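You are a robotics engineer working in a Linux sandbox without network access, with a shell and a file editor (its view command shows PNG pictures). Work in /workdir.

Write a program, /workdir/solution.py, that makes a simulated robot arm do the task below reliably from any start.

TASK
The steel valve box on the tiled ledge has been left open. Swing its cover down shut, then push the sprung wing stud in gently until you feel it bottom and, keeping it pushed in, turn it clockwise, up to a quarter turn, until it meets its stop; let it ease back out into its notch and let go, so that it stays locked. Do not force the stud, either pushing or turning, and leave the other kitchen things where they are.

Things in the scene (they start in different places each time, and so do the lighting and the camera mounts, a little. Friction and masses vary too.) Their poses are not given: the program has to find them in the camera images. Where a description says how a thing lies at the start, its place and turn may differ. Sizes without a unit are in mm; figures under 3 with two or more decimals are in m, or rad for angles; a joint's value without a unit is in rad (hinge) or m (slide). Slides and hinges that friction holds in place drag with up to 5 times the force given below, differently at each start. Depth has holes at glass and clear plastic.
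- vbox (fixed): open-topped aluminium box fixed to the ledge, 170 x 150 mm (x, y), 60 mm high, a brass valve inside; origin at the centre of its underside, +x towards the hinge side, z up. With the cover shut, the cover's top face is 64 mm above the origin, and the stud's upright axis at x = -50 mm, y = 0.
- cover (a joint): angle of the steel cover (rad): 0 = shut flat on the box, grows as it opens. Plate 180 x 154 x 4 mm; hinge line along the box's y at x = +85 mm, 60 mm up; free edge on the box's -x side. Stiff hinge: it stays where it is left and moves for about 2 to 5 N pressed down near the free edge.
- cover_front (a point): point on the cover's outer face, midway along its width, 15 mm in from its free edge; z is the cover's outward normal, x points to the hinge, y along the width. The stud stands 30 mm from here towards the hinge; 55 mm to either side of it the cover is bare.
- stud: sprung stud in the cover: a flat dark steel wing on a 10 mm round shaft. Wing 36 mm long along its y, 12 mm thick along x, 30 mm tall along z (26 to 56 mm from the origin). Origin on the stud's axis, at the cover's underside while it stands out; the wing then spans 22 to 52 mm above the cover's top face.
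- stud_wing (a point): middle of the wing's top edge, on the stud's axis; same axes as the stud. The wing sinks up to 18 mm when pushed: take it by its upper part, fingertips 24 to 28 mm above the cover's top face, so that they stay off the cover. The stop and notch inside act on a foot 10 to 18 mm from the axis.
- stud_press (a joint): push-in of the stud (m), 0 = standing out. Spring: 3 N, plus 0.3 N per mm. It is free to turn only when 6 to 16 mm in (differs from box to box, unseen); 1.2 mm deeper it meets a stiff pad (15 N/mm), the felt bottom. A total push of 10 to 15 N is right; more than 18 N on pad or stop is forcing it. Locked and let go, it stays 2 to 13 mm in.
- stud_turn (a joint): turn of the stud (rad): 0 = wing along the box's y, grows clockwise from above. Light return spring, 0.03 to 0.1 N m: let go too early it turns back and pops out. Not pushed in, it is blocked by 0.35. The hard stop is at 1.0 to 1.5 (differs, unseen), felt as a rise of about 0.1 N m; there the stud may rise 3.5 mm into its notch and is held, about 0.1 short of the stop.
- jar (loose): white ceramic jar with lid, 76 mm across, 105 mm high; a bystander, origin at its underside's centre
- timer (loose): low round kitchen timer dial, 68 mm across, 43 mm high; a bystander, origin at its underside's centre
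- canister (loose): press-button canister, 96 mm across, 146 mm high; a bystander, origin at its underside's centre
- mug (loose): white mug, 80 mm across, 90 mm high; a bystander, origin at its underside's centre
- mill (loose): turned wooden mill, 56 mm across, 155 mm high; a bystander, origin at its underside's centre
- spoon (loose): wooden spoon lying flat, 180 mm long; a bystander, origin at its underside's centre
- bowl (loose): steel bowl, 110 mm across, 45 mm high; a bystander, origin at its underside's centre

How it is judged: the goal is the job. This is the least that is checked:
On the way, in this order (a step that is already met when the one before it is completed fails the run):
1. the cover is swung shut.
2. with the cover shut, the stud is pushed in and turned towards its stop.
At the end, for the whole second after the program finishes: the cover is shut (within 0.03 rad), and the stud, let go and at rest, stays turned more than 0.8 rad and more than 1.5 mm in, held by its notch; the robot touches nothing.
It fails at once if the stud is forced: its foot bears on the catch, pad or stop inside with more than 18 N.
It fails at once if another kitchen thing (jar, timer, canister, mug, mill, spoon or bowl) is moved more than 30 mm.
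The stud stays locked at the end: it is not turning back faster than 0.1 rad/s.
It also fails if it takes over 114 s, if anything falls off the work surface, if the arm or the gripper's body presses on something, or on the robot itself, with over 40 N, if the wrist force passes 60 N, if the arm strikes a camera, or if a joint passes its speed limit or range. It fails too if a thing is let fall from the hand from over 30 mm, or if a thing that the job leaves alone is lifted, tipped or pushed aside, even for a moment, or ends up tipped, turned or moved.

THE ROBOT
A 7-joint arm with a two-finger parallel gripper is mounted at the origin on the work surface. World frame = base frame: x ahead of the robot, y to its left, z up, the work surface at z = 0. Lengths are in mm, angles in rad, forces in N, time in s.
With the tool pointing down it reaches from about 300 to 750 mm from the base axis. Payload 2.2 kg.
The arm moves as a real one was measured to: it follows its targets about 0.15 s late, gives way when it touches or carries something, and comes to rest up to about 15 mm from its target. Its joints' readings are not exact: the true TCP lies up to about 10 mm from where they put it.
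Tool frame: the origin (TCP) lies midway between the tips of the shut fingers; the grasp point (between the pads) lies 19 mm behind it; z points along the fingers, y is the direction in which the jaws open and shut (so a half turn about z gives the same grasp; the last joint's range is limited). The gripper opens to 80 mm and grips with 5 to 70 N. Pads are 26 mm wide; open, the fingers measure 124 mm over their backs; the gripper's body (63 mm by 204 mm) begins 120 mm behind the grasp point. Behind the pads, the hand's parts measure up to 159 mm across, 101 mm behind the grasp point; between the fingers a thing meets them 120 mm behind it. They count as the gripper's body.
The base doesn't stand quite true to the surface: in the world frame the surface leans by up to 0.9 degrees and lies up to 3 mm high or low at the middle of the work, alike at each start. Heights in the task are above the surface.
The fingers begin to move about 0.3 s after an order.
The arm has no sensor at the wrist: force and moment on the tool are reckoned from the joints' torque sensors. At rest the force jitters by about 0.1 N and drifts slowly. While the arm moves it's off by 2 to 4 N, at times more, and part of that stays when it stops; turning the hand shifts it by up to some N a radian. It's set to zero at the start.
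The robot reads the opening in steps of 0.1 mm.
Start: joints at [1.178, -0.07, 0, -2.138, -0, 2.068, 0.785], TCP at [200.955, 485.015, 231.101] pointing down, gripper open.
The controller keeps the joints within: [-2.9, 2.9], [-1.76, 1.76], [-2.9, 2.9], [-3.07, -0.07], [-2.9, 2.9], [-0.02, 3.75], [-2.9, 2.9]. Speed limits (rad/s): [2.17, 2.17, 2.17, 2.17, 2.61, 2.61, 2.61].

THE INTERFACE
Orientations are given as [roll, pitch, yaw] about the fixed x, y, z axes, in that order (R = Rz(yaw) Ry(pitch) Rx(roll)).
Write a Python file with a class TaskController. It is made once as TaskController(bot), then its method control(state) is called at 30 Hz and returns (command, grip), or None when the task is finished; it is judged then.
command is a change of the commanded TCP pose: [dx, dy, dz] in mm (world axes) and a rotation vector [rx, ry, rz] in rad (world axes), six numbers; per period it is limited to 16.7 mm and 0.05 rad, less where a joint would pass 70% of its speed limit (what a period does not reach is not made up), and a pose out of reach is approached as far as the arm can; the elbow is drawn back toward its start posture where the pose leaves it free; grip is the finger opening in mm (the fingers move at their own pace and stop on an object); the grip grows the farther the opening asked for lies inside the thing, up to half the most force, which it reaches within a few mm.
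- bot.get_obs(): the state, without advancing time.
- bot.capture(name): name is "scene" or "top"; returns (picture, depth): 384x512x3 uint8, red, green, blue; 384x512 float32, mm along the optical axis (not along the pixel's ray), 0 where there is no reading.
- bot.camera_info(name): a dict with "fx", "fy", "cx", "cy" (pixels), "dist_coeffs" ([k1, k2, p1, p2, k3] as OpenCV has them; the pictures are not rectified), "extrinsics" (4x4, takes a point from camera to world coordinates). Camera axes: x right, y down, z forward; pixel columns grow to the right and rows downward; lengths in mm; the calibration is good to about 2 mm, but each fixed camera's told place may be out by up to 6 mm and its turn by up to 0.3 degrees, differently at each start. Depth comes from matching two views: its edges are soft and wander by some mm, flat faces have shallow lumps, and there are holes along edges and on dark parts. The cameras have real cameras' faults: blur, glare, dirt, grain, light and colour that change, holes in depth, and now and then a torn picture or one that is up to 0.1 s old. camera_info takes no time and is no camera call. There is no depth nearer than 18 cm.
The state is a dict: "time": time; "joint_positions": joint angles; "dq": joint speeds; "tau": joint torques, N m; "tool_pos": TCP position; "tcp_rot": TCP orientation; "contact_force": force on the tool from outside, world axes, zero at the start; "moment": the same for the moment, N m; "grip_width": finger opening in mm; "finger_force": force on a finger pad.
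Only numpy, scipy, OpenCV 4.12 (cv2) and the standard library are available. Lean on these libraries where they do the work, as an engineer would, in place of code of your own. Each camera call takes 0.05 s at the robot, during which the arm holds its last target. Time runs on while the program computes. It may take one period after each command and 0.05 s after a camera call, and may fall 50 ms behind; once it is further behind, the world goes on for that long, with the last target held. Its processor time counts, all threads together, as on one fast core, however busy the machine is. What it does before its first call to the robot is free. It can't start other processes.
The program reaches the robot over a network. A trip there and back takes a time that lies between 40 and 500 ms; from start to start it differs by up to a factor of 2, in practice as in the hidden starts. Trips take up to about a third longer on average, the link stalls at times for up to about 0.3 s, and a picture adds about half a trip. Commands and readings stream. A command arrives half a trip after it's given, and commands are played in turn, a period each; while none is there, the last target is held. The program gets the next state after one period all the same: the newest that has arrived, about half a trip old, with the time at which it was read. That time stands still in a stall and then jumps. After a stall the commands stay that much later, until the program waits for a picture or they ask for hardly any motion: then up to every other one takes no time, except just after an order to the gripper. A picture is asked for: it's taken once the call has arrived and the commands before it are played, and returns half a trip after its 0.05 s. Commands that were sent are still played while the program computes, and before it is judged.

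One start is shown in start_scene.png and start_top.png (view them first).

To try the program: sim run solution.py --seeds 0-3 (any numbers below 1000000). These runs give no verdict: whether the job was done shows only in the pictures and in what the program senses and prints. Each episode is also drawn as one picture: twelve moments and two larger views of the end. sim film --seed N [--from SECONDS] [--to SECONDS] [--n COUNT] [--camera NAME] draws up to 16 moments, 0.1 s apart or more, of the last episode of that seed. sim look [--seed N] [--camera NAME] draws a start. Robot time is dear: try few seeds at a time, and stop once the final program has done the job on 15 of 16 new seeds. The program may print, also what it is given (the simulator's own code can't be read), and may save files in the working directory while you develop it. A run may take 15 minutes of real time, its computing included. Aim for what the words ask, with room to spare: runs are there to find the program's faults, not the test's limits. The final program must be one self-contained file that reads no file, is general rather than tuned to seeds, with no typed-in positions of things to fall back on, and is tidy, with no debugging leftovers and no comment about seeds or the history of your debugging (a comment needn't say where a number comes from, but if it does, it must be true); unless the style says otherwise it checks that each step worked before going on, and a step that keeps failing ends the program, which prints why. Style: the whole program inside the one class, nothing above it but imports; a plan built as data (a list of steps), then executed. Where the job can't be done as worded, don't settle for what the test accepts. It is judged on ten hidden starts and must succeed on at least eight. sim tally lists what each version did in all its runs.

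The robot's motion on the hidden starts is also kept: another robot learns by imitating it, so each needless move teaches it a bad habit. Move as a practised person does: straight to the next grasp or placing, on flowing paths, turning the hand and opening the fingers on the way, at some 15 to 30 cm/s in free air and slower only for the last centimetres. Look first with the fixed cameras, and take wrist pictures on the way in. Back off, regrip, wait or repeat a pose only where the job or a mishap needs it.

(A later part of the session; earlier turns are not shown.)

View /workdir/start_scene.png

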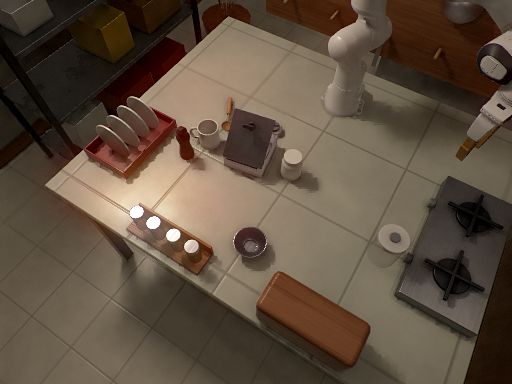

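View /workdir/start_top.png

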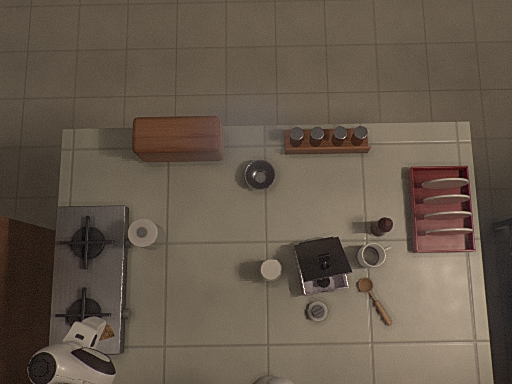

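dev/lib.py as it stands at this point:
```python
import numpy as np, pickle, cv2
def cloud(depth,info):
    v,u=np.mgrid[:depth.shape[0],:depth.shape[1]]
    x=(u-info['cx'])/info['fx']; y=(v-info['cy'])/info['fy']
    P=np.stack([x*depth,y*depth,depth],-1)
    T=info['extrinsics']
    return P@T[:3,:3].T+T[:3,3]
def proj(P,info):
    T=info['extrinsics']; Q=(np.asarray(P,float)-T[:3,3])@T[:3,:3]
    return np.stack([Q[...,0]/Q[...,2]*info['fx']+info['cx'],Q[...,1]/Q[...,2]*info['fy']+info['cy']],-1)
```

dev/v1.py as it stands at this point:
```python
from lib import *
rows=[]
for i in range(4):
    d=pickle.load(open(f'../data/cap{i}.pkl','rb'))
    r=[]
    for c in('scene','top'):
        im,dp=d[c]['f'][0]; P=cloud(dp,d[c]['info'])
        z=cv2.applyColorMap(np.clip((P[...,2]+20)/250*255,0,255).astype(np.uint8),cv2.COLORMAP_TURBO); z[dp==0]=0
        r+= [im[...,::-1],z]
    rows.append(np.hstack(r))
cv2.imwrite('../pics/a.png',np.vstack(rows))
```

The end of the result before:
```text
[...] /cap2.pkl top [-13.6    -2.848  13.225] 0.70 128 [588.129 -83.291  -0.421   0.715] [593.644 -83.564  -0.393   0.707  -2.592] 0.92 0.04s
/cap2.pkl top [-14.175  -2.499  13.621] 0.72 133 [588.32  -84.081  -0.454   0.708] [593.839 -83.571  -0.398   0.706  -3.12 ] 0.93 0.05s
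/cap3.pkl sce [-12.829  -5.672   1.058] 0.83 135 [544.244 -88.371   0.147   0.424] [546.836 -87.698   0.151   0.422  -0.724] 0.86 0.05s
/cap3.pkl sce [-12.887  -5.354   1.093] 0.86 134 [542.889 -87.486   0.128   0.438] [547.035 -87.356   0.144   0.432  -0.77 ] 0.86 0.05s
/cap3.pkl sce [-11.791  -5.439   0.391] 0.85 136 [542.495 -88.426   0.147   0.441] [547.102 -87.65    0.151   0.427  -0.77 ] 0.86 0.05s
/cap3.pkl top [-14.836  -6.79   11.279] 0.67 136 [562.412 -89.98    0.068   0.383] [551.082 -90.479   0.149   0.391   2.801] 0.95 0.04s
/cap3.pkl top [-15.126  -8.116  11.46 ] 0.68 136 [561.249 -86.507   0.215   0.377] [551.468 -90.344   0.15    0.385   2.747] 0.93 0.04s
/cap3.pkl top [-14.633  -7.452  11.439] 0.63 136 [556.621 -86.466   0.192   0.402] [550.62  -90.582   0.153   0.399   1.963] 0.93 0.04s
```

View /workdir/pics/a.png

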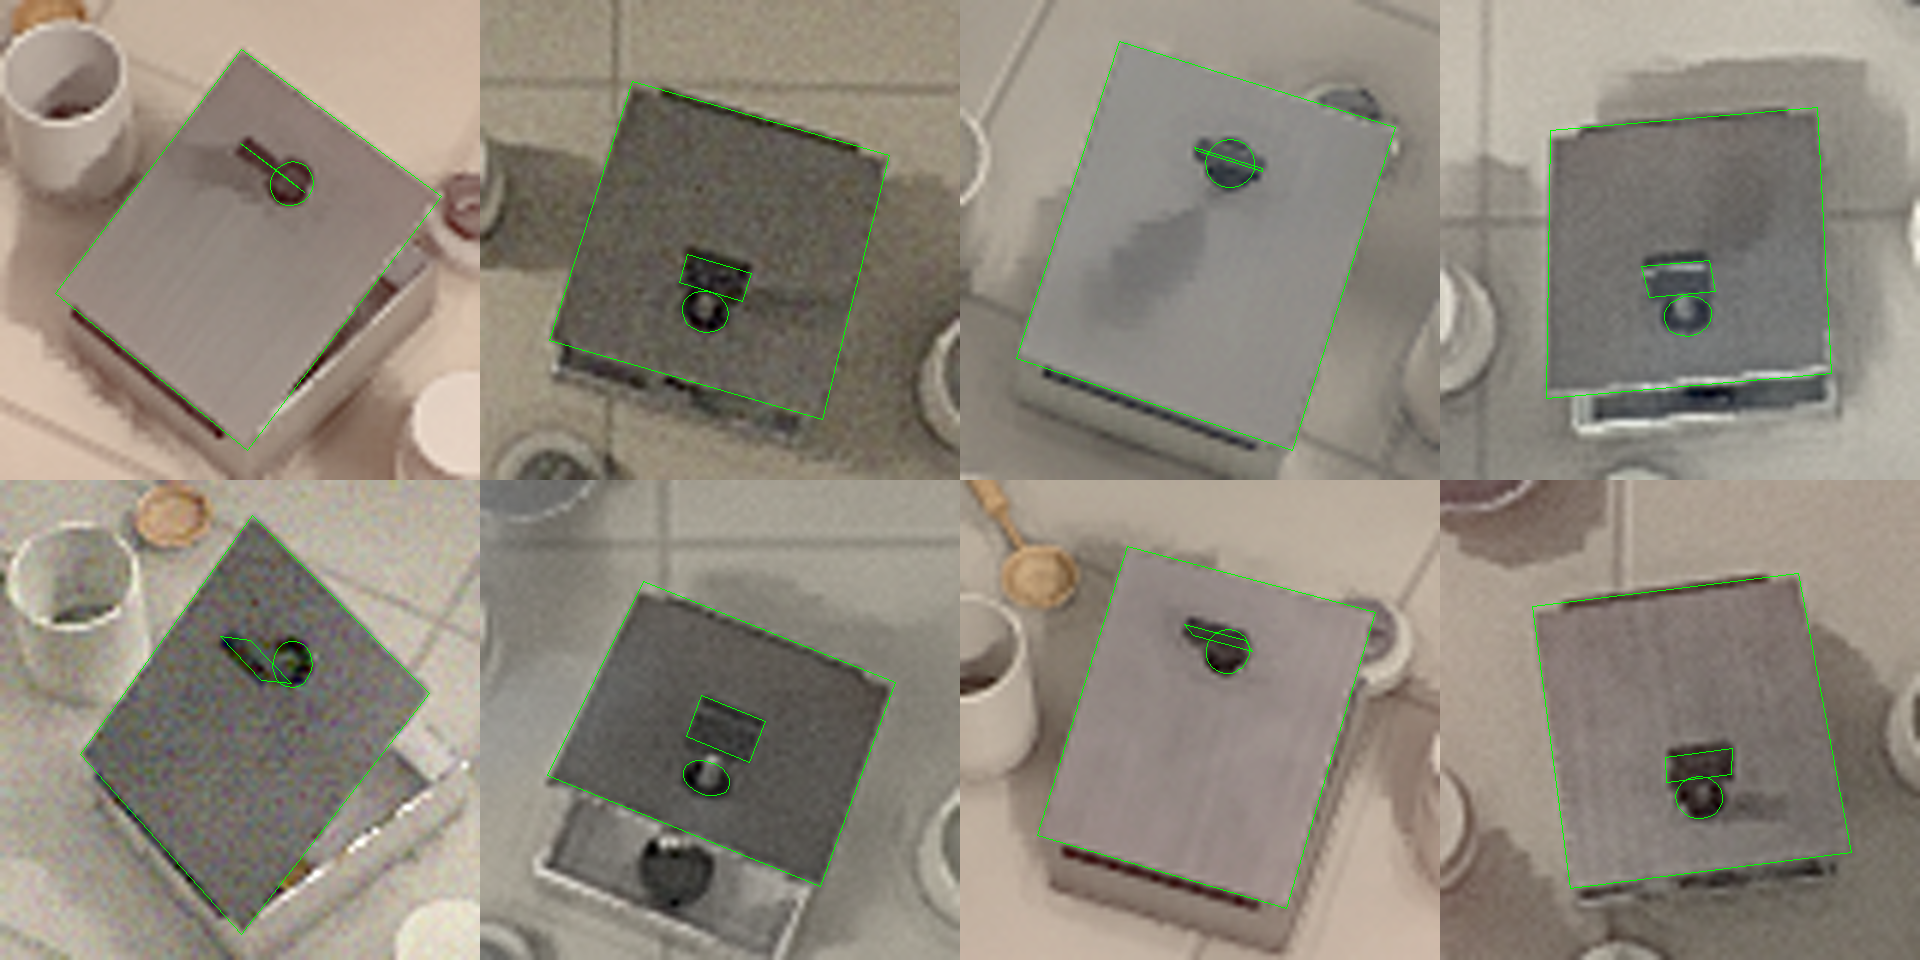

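```bash
cd /workdir/dev; cat > base.py <<'E'
import pickle, os, time
class Base(Per):
    def __init__(s,bot):
        s.bot=bot; s.log=[]; s.pics=[]; s.marks=[]; s.gen=None; s.grip=80.; s.extra={}
    def control(s,st):
        s.st=st
        if s.gen is None:
            s.p=np.array(st['tool_pos']); s.R=Rot.from_euler('xyz',st['tcp_rot']); s.gen=s.run()
        try: p,R=next(s.gen)
        except StopIteration:
            pickle.dump(dict(log=s.log,pics=s.pics,marks=s.marks,extra=s.extra),open('data/%s_%d.pkl'%(s.NAME,round(s.extra['box'][0])),'wb'))
            print('saved',s.NAME,round(s.extra['box'][0]))
            return None
        d=np.r_[p-s.p,(R*s.R.inv()).as_rotvec()]
        s.p=np.array(p); s.R=R
        s.log.append(dict(st,cp=s.p,cr=R.as_quat(),g=s.grip))
        return d,s.grip
    def mark(s,n): s.marks.append((n,len(s.log)))
    def snap(s,c):
        im,dp=s.bot.capture(c); info=s.bot.camera_info(c)
        s.pics.append(dict(c=c,im=im,dp=dp,info=info,i=len(s.log),st=s.bot.get_obs()))
        return im,dp,info
    def wait(s,t):
        for i in range(int(t*30)): yield s.p,s.R
    def go(s,p,R,T,lin=False):
        p0,R0=s.p.copy(),s.R; rv=(R*R0.inv()).as_rotvec(); n=int(T*30)
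        for i in range(1,n+1):
            u=i/n
            if not lin: u=u*u*(3-2*u)
            yield p0+u*(p-p0),Rot.from_rotvec(u*rv)*R0
    def look(s):
        qs=[]
        for c in('scene','top'):
            v=s.view(*s.snap(c)); q,g=s.refine(v,s.coarse(v)[1]); qs.append(q); print(c,q.round(3),g,v['c'])
        s.extra['qs']=qs
        s.extra['box']=s.box=np.mean(qs,0)[:4]
    def down(s,yaw): return Rot.from_euler('xyz',[np.pi,0,yaw])
E
cat > e1.py <<'E'
class TaskController(Base):
    NAME='e1'
    def run(s):
        s.look(); b=s.box; R=s.down(b[2]+np.pi/2); ex=np.array([np.cos(b[2]),np.sin(b[2]),0])
        s.grip=40
        at=lambda a,h=0,w=-50: s.cover_pts([*b[:3],a],[150,w,h])+ex*22
        p=at(b[3]); 
        s.mark('go'); yield from s.go(np.r_[p[:2],250],R,2.5)
        yield from s.go(at(b[3],20),R,1.0)
        yield from s.wait(1); s.snap('scene'); s.snap('top')
        s.mark('close'); yield from s.go(at(b[3]),R,.5,True)
        a=b[3]; f0=s.st['contact_force'][2]
        while a>-0.25:
            a-=50/150/30*(1 if a>0.1 else .3)
            p=at(max(a,0))+[0,0,min(a,0)*150]
            yield p,R
            if s.st['contact_force'][2]-f0>28: break
        s.mark('hold'); yield from s.wait(1); s.snap('scene'); s.snap('top')
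        s.mark('lift'); yield from s.go(at(0,26),R,1)
        yield from s.wait(1); s.snap('scene')
        s.mark('over'); p=s.cover_pts([*b[:3],0],[135,0,70])
        yield from s.go(at(0,70),R,.6)
        yield from s.go(p,R,.6);yield from s.wait(1); s.snap('scene')
        s.mark('dn'); yield from s.go(p-[0,0,10],R,2,True); yield from s.wait(1)
        s.mark('turn'); yield from s.go(s.p,s.down(b[2]+np.pi/2-1.5),5,True); yield from s.wait(1); s.snap('scene')
E
cat > mk.sh <<'E'
cd /workdir/dev; cat per.py base.py $1.py > run_$1.py; cd ..; sim run dev/run_$1.py --seeds $2
E
sh mk.sh e1 0-1; ls ../pics
```

```text
seed 0: ran (29.08 s, 0.12 s of it while the program computed)
  peaks (forces smoothed over 0.04 s; joint_speed as a share of its limit): {'wrist_N': 34.38, 'joint_speed': 0.34}
  printed:
    scene [ 5.82606e+02 -8.22700e+01 -3.88000e-01  7.11000e-01 -1.75900e+00] 0.9342105263157895 [-1.87772891e-02  1.47854410e-04  1.58665259e+01]
    top [ 5.93483e+02 -8.35370e+01 -3.92000e-01  7.10000e-01 -2.40100e+00] 0.9473684210526315 [-1.39837874e-02 -2.65740060e-03  1.32252383e+01]
    saved e1 588
seed 1: ran (28.5 s, 0.06 s of it while the program computed)
  peaks (forces smoothed over 0.04 s; joint_speed as a share of its limit): {'wrist_N': 35.25, 'joint_speed': 0.34}
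  printed:
    scene [5.94994e+02 1.64101e+02 8.80000e-02 4.71000e-01 6.80000e-01] 0.9736842105263158 [-1.33163228e-02 -4.53098114e-04 -1.78404358e+00]
    top [5.90752e+02 1.73080e+02 6.50000e-02 4.46000e-01 2.11900e+00] 0.8947368421052632 [-1.65652159e-02  6.29901066e-04  1.70981173e+01]
    saved e1 593
seed 0 drawn, picture: /workdir/pics/film_6_0.png
seed 1 drawn, picture: /workdir/pics/film_6_1.png
2 run
a.png
film_6_0.png
film_6_1.png
look_1.png
part_0_0.png
```

View /workdir/pics/film_6_0.png

```bash
cd /workdir/dev; cat > plot.py <<'E'
import numpy as np, cv2, pickle, sys
from scipy.spatial.transform import Rotation as Rot
COL=[(0,0,220),(0,150,0),(220,0,0),(0,160,200),(160,0,160),(120,120,0),(0,0,0)]
def panel(t,Y,title,marks,W=1700,H=210):
    im=np.full((H,W,3),255,np.uint8); Y=np.asarray(Y).reshape(len(t),-1)
    lo,hi=np.nanmin(Y),np.nanmax(Y); r=hi-lo+1e-9; lo-=.05*r; hi+=.05*r
    X=lambda a:(60+(a-t[0])/(t[-1]-t[0])*(W-70)); Z=lambda a:(H-(a-lo)/(hi-lo)*H)
    st=10**np.floor(np.log10(r/4)); st*= 5 if r/st>25 else 2 if r/st>10 else 1
    for g in np.arange(np.ceil(lo/st)*st,hi,st):
        cv2.line(im,(60,int(Z(g))),(W,int(Z(g))),(225,225,225)); cv2.putText(im,'%.4g'%round(g,6),(2,int(Z(g))+4),0,.4,(0,0,0))
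    for g in np.arange(np.ceil(t[0]),t[-1]):
        cv2.line(im,(int(X(g)),0),(int(X(g)),H),(235,235,235)); cv2.putText(im,'%d'%g,(int(X(g)),H-3),0,.35,(0,0,0))
    for n,tm in marks:
        if t[0]<=tm<=t[-1]: cv2.line(im,(int(X(tm)),0),(int(X(tm)),H),(150,150,150)); cv2.putText(im,n,(int(X(tm))+2,24),0,.4,(90,90,90))
    for k in range(Y.shape[1]): cv2.polylines(im,[np.c_[X(t),Z(Y[:,k])].astype(np.int32)],False,COL[k%7],1,cv2.LINE_AA)
    cv2.putText(im,title,(65,12),0,.45,(0,0,0)); im[-1]=0
    return im
def load(fn):
    d=pickle.load(open(fn,'rb')); L=d['log']; A={k:np.array([l[k] for l in L]) for k in L[0]}
    A['R']=Rot.from_euler('xyz',A['tcp_rot']); A['CR']=Rot.from_quat(A['cr']); A['t']=np.arange(len(L))/30
    return d,A
if __name__=='__main__':
    d,A=load(sys.argv[1]); t=A['t']; m=[(n,i/30) for n,i in d['marks']]
    a=float(sys.argv[2]) if len(sys.argv)>2 else 0; b=float(sys.argv[3]) if len(sys.argv)>3 else 1e9
    k=(t>=a)&(t<=b); i0=np.argmax(k)
    yaw=lambda R:R.as_euler('xyz')[:,2]
    ps=[(np.c_[A['tool_pos'][:,2],A['cp'][:,2]],'z meas, cmd'),(np.c_[A['tool_pos'][:,:2]-A['tool_pos'][k][-1,:2],A['cp'][:,:2]-A['tool_pos'][k][-1,:2]],'xy meas(r,g), cmd'),(A['cp']-A['tool_pos'],'cmd-meas xyz'),(A['contact_force'],'F'),(A['moment'],'M'),((A['CR']*A['R'].inv()).as_rotvec(),'rot err'),(np.c_[yaw(A['R']),yaw(A['CR'])],'yaw'),(np.c_[A['grip_width'],A['finger_force'],A['g']],'width, ff, g')]
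    cv2.imwrite('/workdir/pics/p.png',np.vstack([panel(t[k],y[k],n,m) for y,n in ps]))
E
python3 plot.py ../data/e1_588.pkl
cat > v4.py <<'E'
from lib import *
import sys
rows=[]
for fn in sys.argv[1:]:
    d=pickle.load(open(fn,'rb')); T=[]
    for p in d['pics'][2:]:
        if p['c']!='scene': continue
        tp=p['st']['tool_pos']; u,v=(proj(tp+[0,0,40],p['info'])).astype(int)
        im,dp=p['im'],p['dp'];P=cloud(dp,p['info'])
        z=cv2.applyColorMap(np.clip((P[...,2]+20)/350*255,0,255).astype(np.uint8),cv2.COLORMAP_TURBO); z[dp==0]=0
        im=np.clip(255*(im/255.)**.7,0,255).astype(np.uint8)
        a=[cv2.resize(a[v-45:v+45,u-40:u+40],None,fx=5,fy=5,interpolation=cv2.INTER_CUBIC) for a in(im[...,::-1],z)]
        cv2.circle(a[0],tuple(((proj(tp,p['info'])-[u-40,v-45]+.5)*5).astype(int)),3,(0,255,0),-1)
        T.append(np.vstack(a))
    rows.append(np.hstack(T))
cv2.imwrite('../pics/a.png',np.vstack(rows))
E
python3 v4.py ../data/e1_*
```

View /workdir/pics/p.png

View /workdir/pics/a.png

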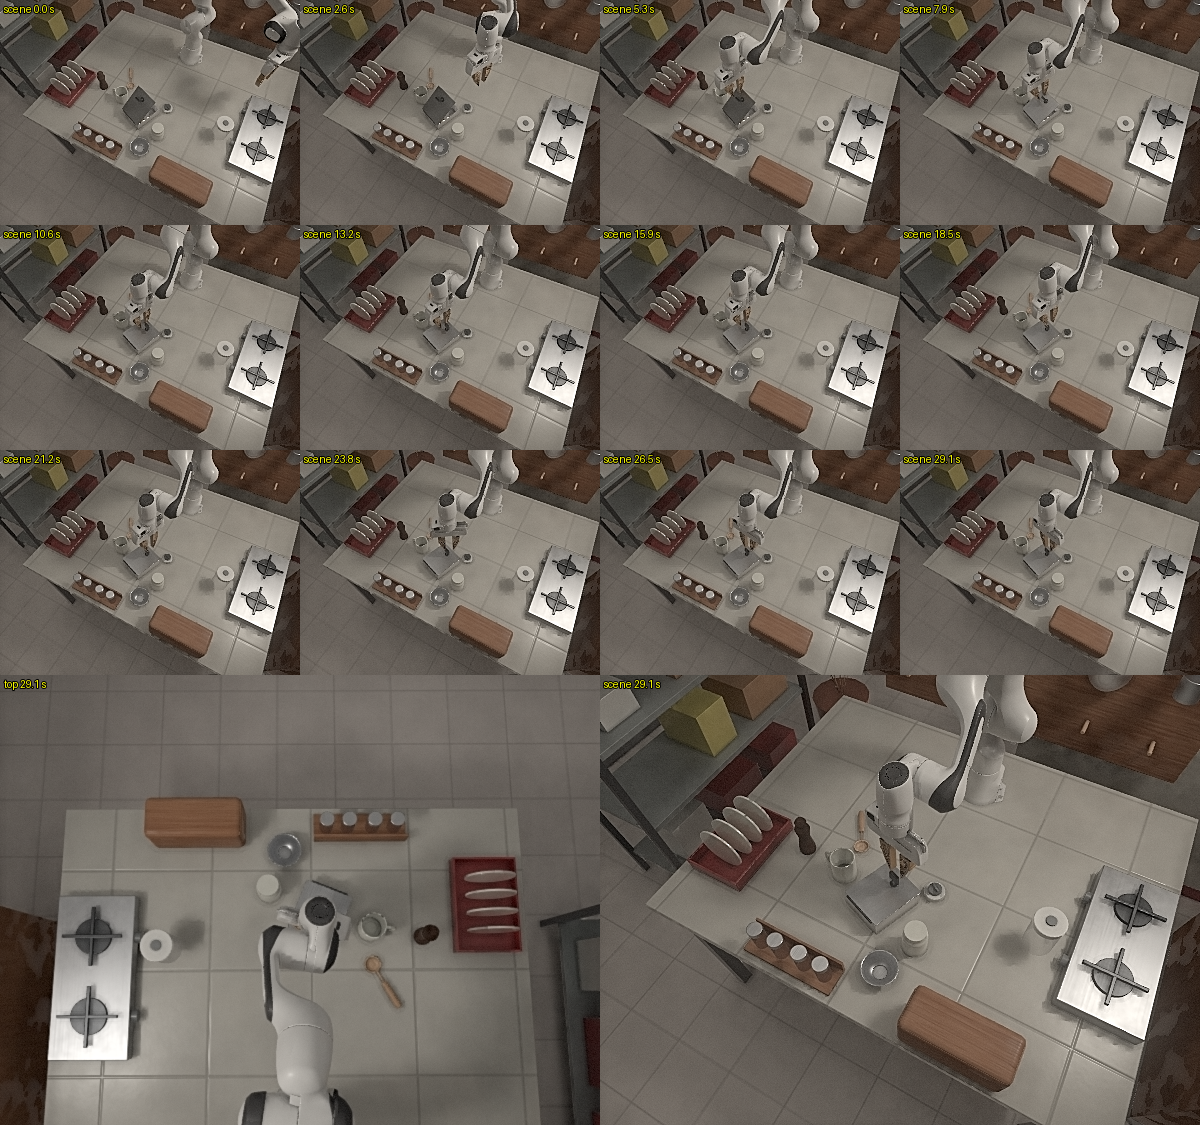

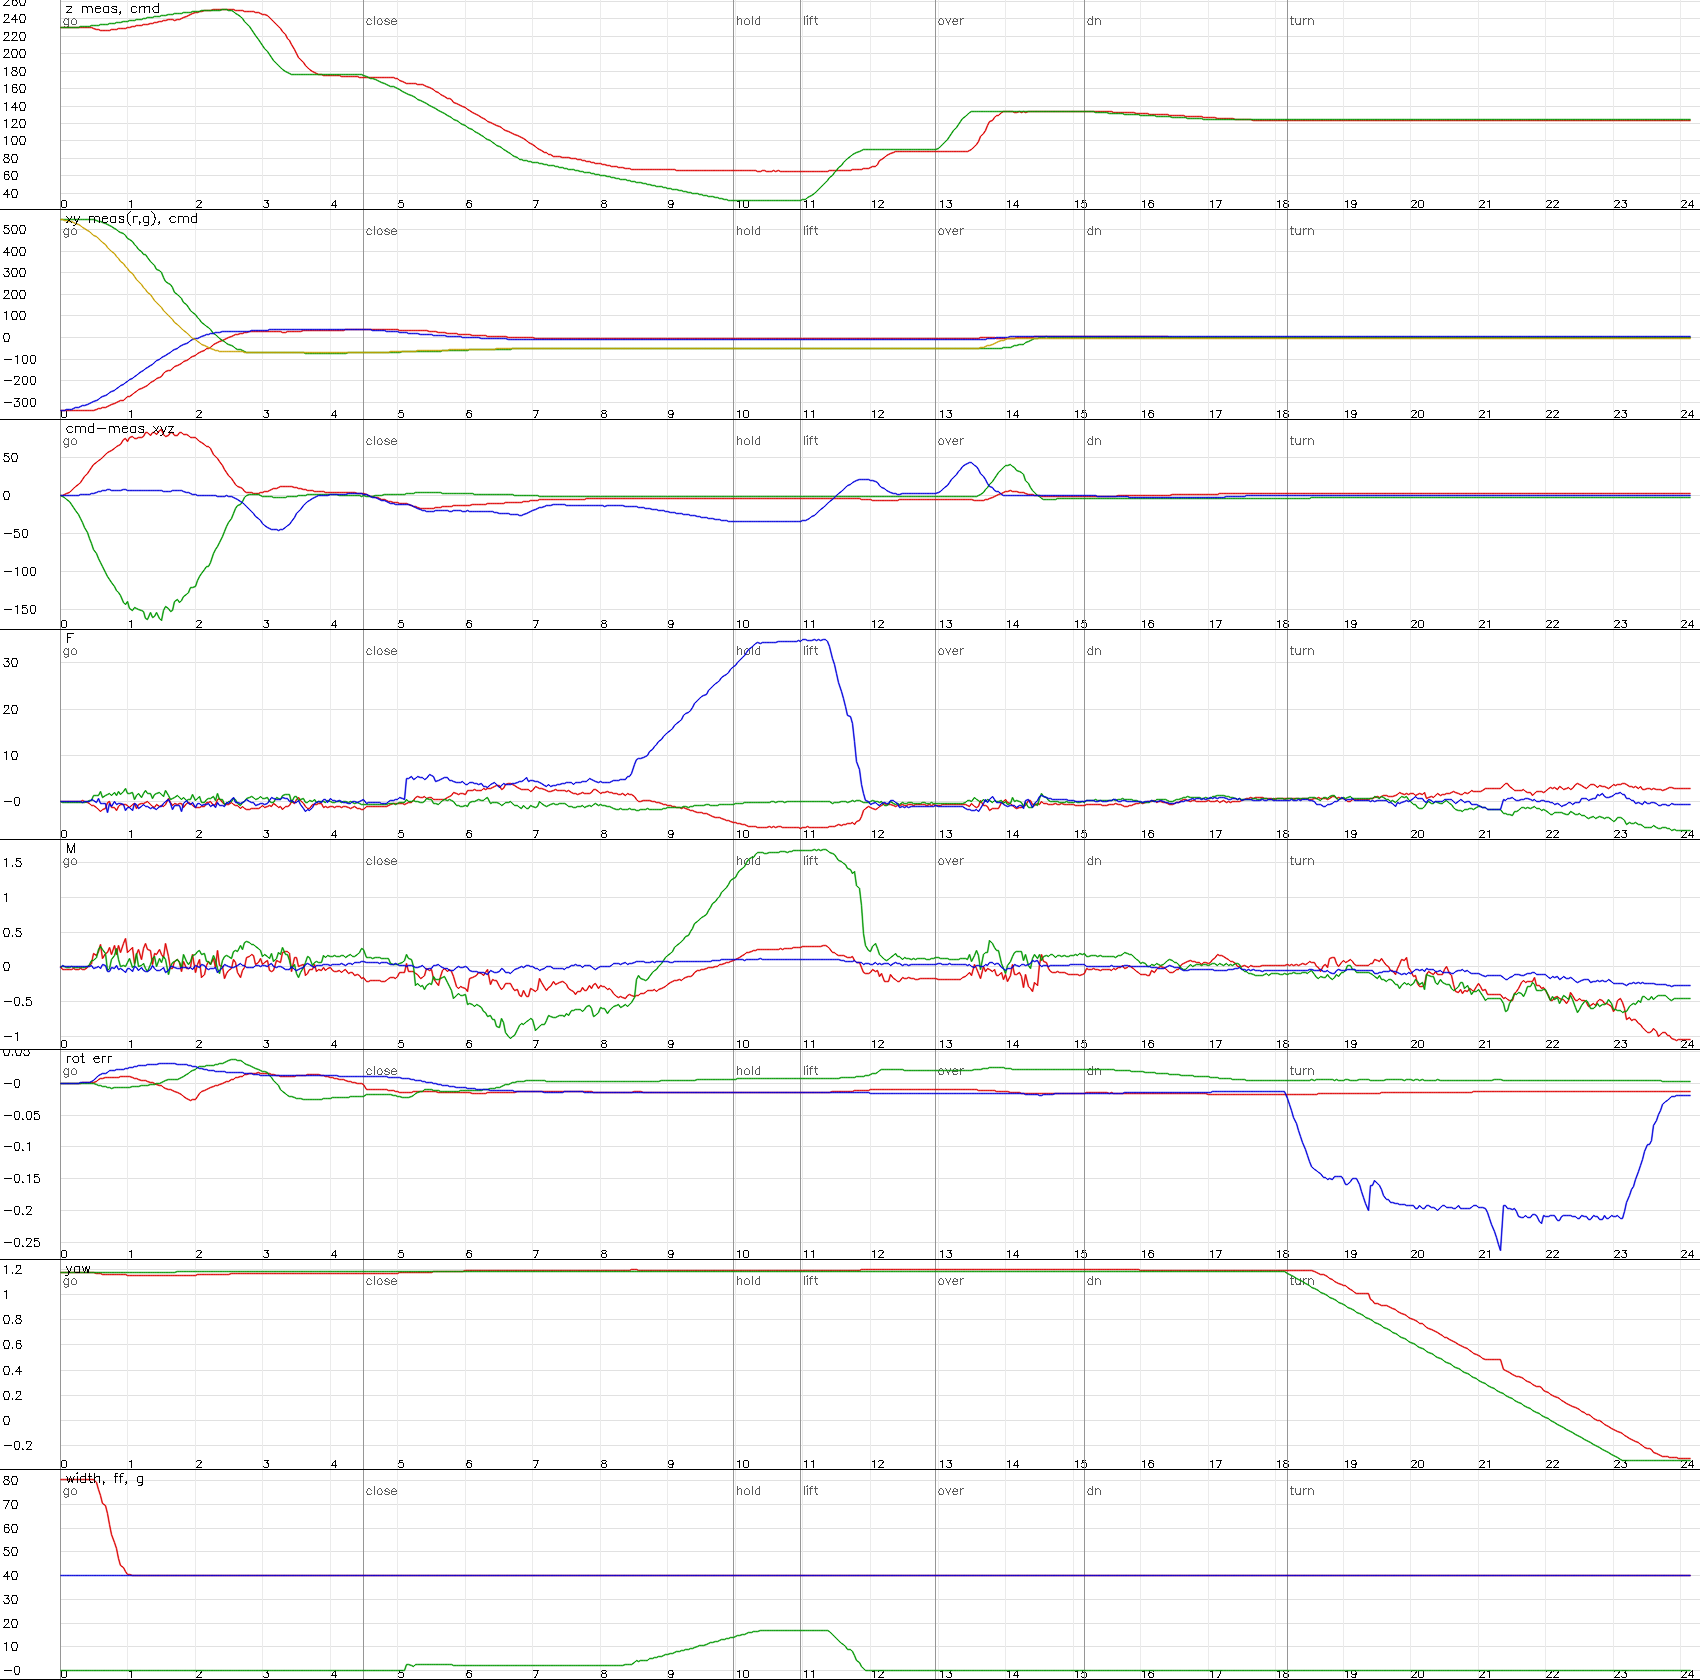

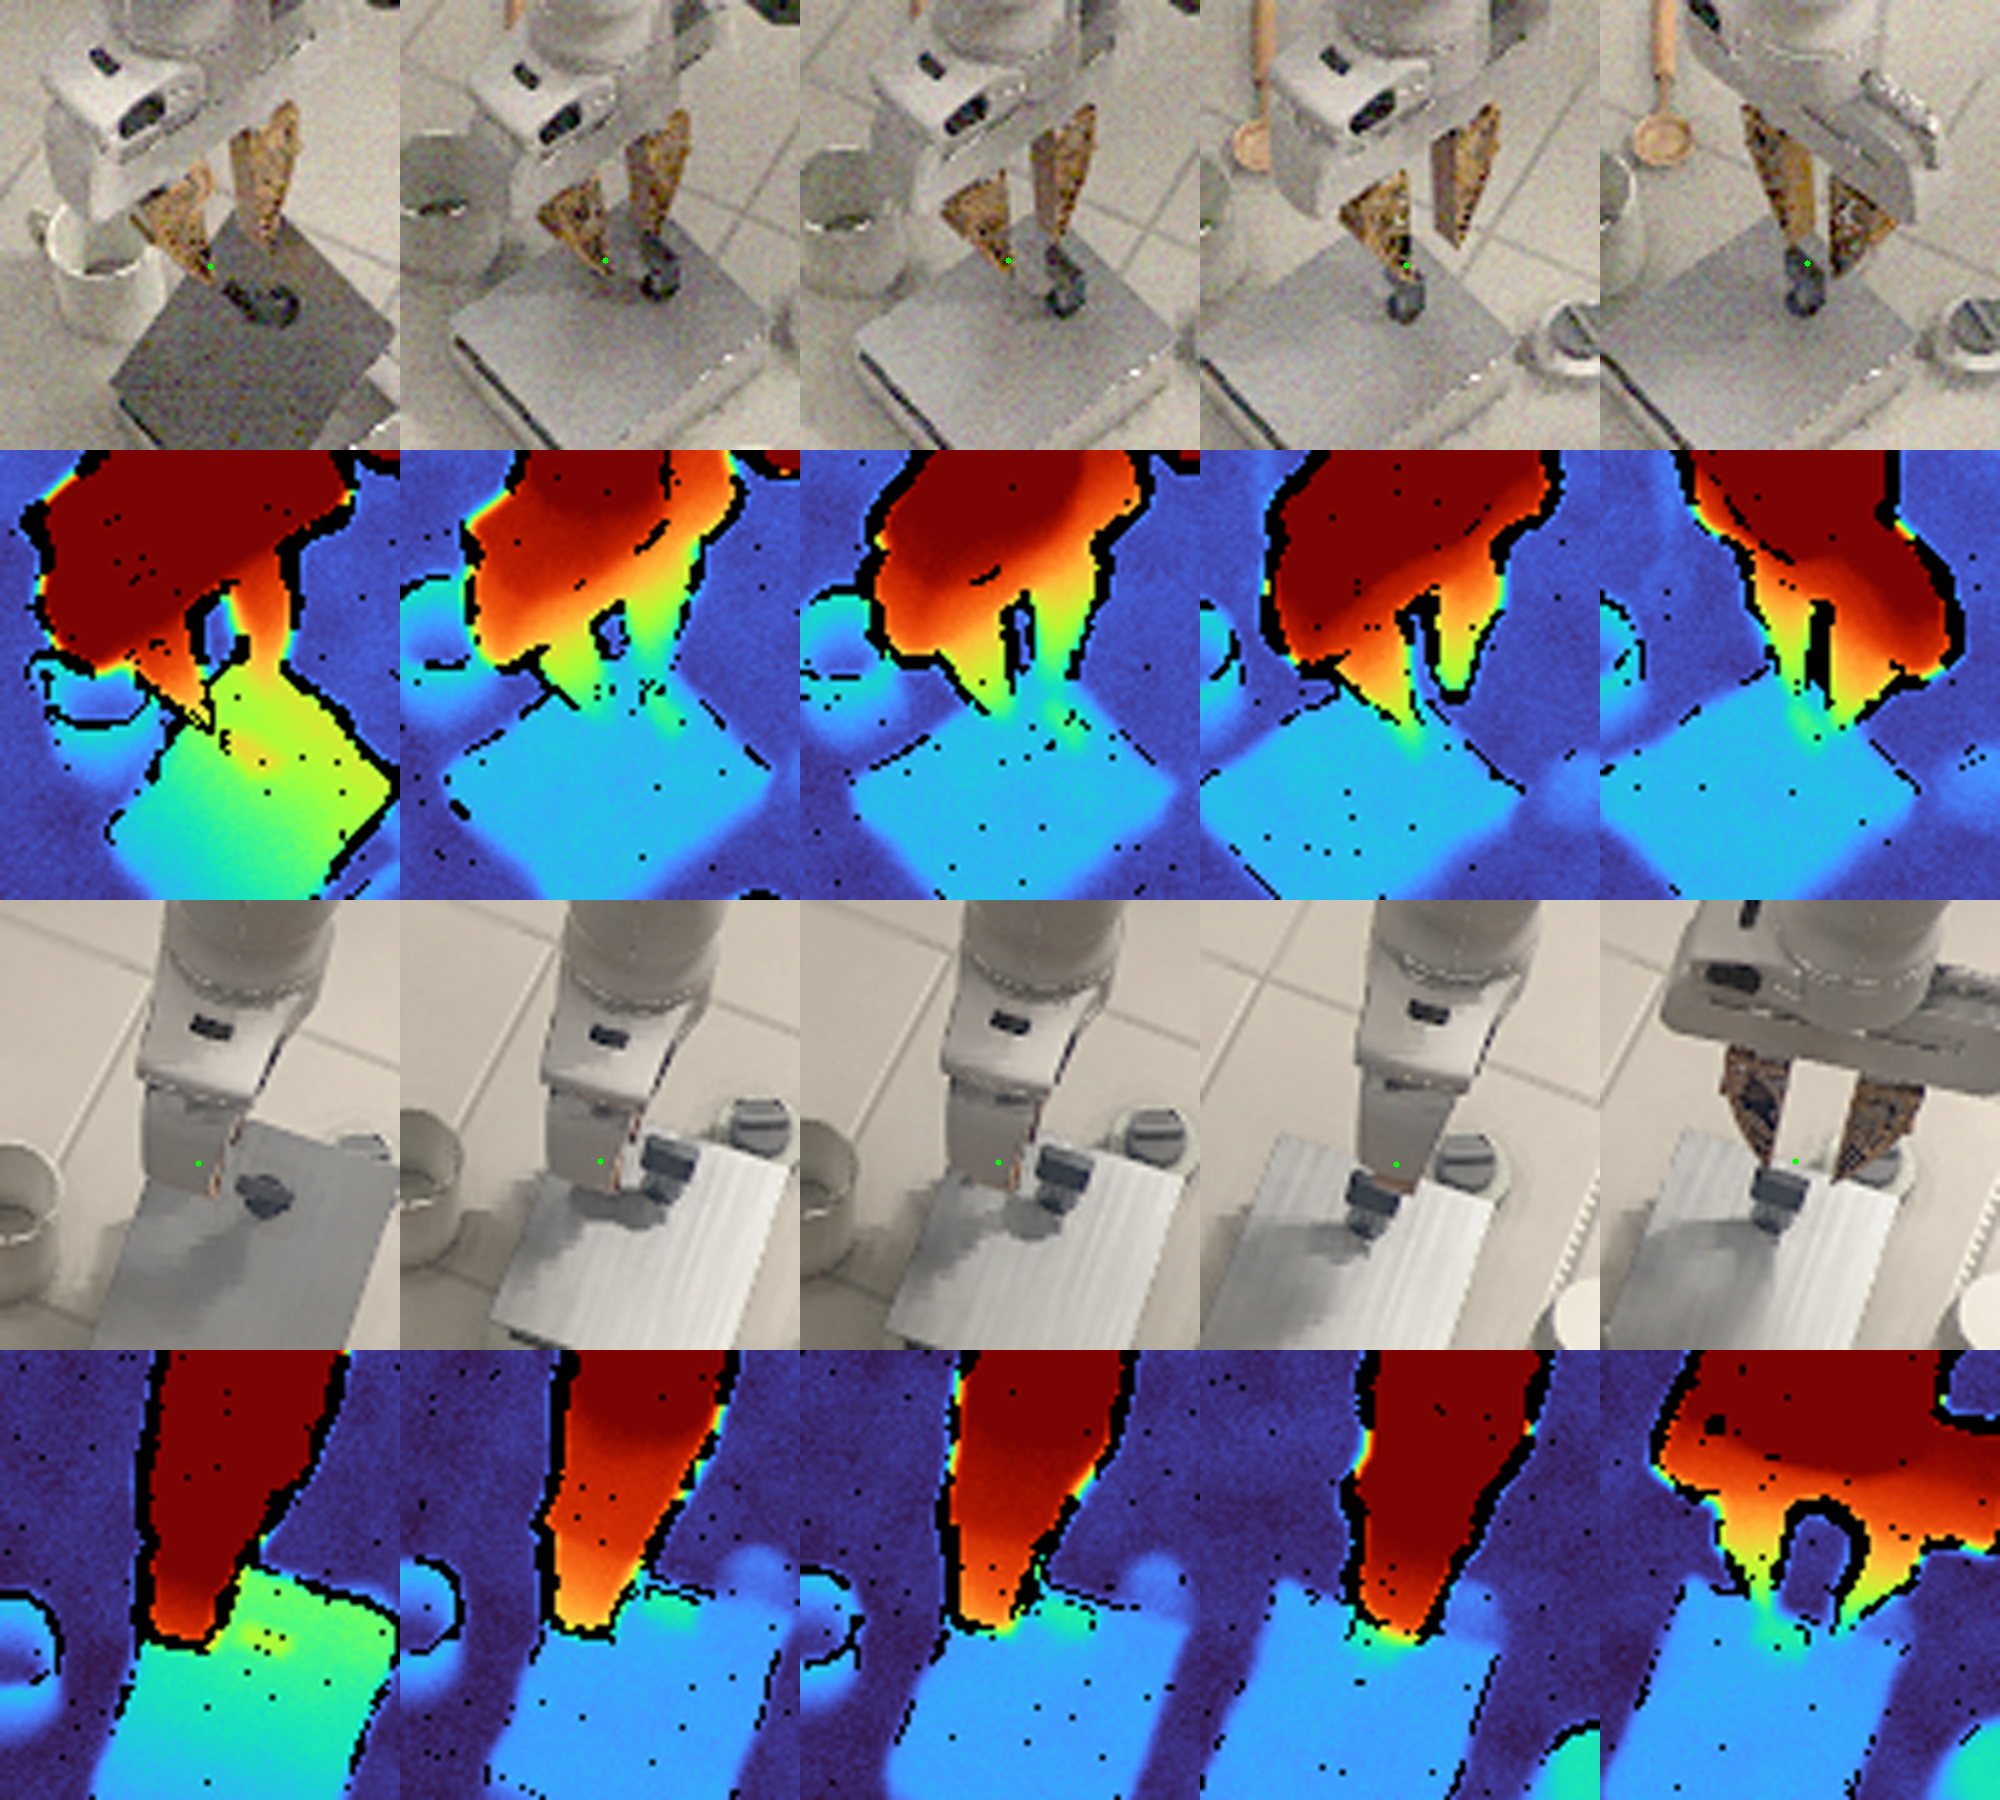

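```bash
cd /workdir/dev; cat > p2.py <<'E'
from plot import *
ims=[]
for fn in sys.argv[1:]:
    d,A=load(fn); t=A['t']; m=[(n,i/30) for n,i in d['marks']]
    k=t>10
    tau=A['tau']-A['tau'][int(15*30)]
    ps=[(np.c_[A['moment'][:,2],-tau[:,6]],'Mz, -tau7'),(A['contact_force'],'F'),(tau[:,4:6],'tau5,6'),(A['time']-t,'time - t')]
    ims+=[panel(t[k],y[k],n,m) for y,n in ps]
    print(np.unique(A['finger_force'].round(3))[:10], A['finger_force'][310:325])
cv2.imwrite('/workdir/pics/p.png',np.vstack(ims))
E
python3 p2.py ../data/e1_*
```

View /workdir/pics/p.png

```text
[0.    0.129 0.664 1.781 1.833 1.948 1.95  1.951 1.954 1.955] [16.63882918 16.64152878 16.6488199  16.66566649 16.67488469 16.68794737
 16.69880645 16.70863466 16.7195798  16.73179787 16.75238636 16.76135114
 16.77154937 16.77899056 16.79587374]
[0.    0.109 0.139 1.299 1.901 1.903 1.904 1.905 1.908 1.909] [17.2200524  17.2207057  17.22077589 17.22009432 17.22089672 17.22111077
 17.21848844 17.22090158 17.21982806 17.22254202 17.17388989 16.76522647
 16.76522647 16.27852292 14.44609849]
```

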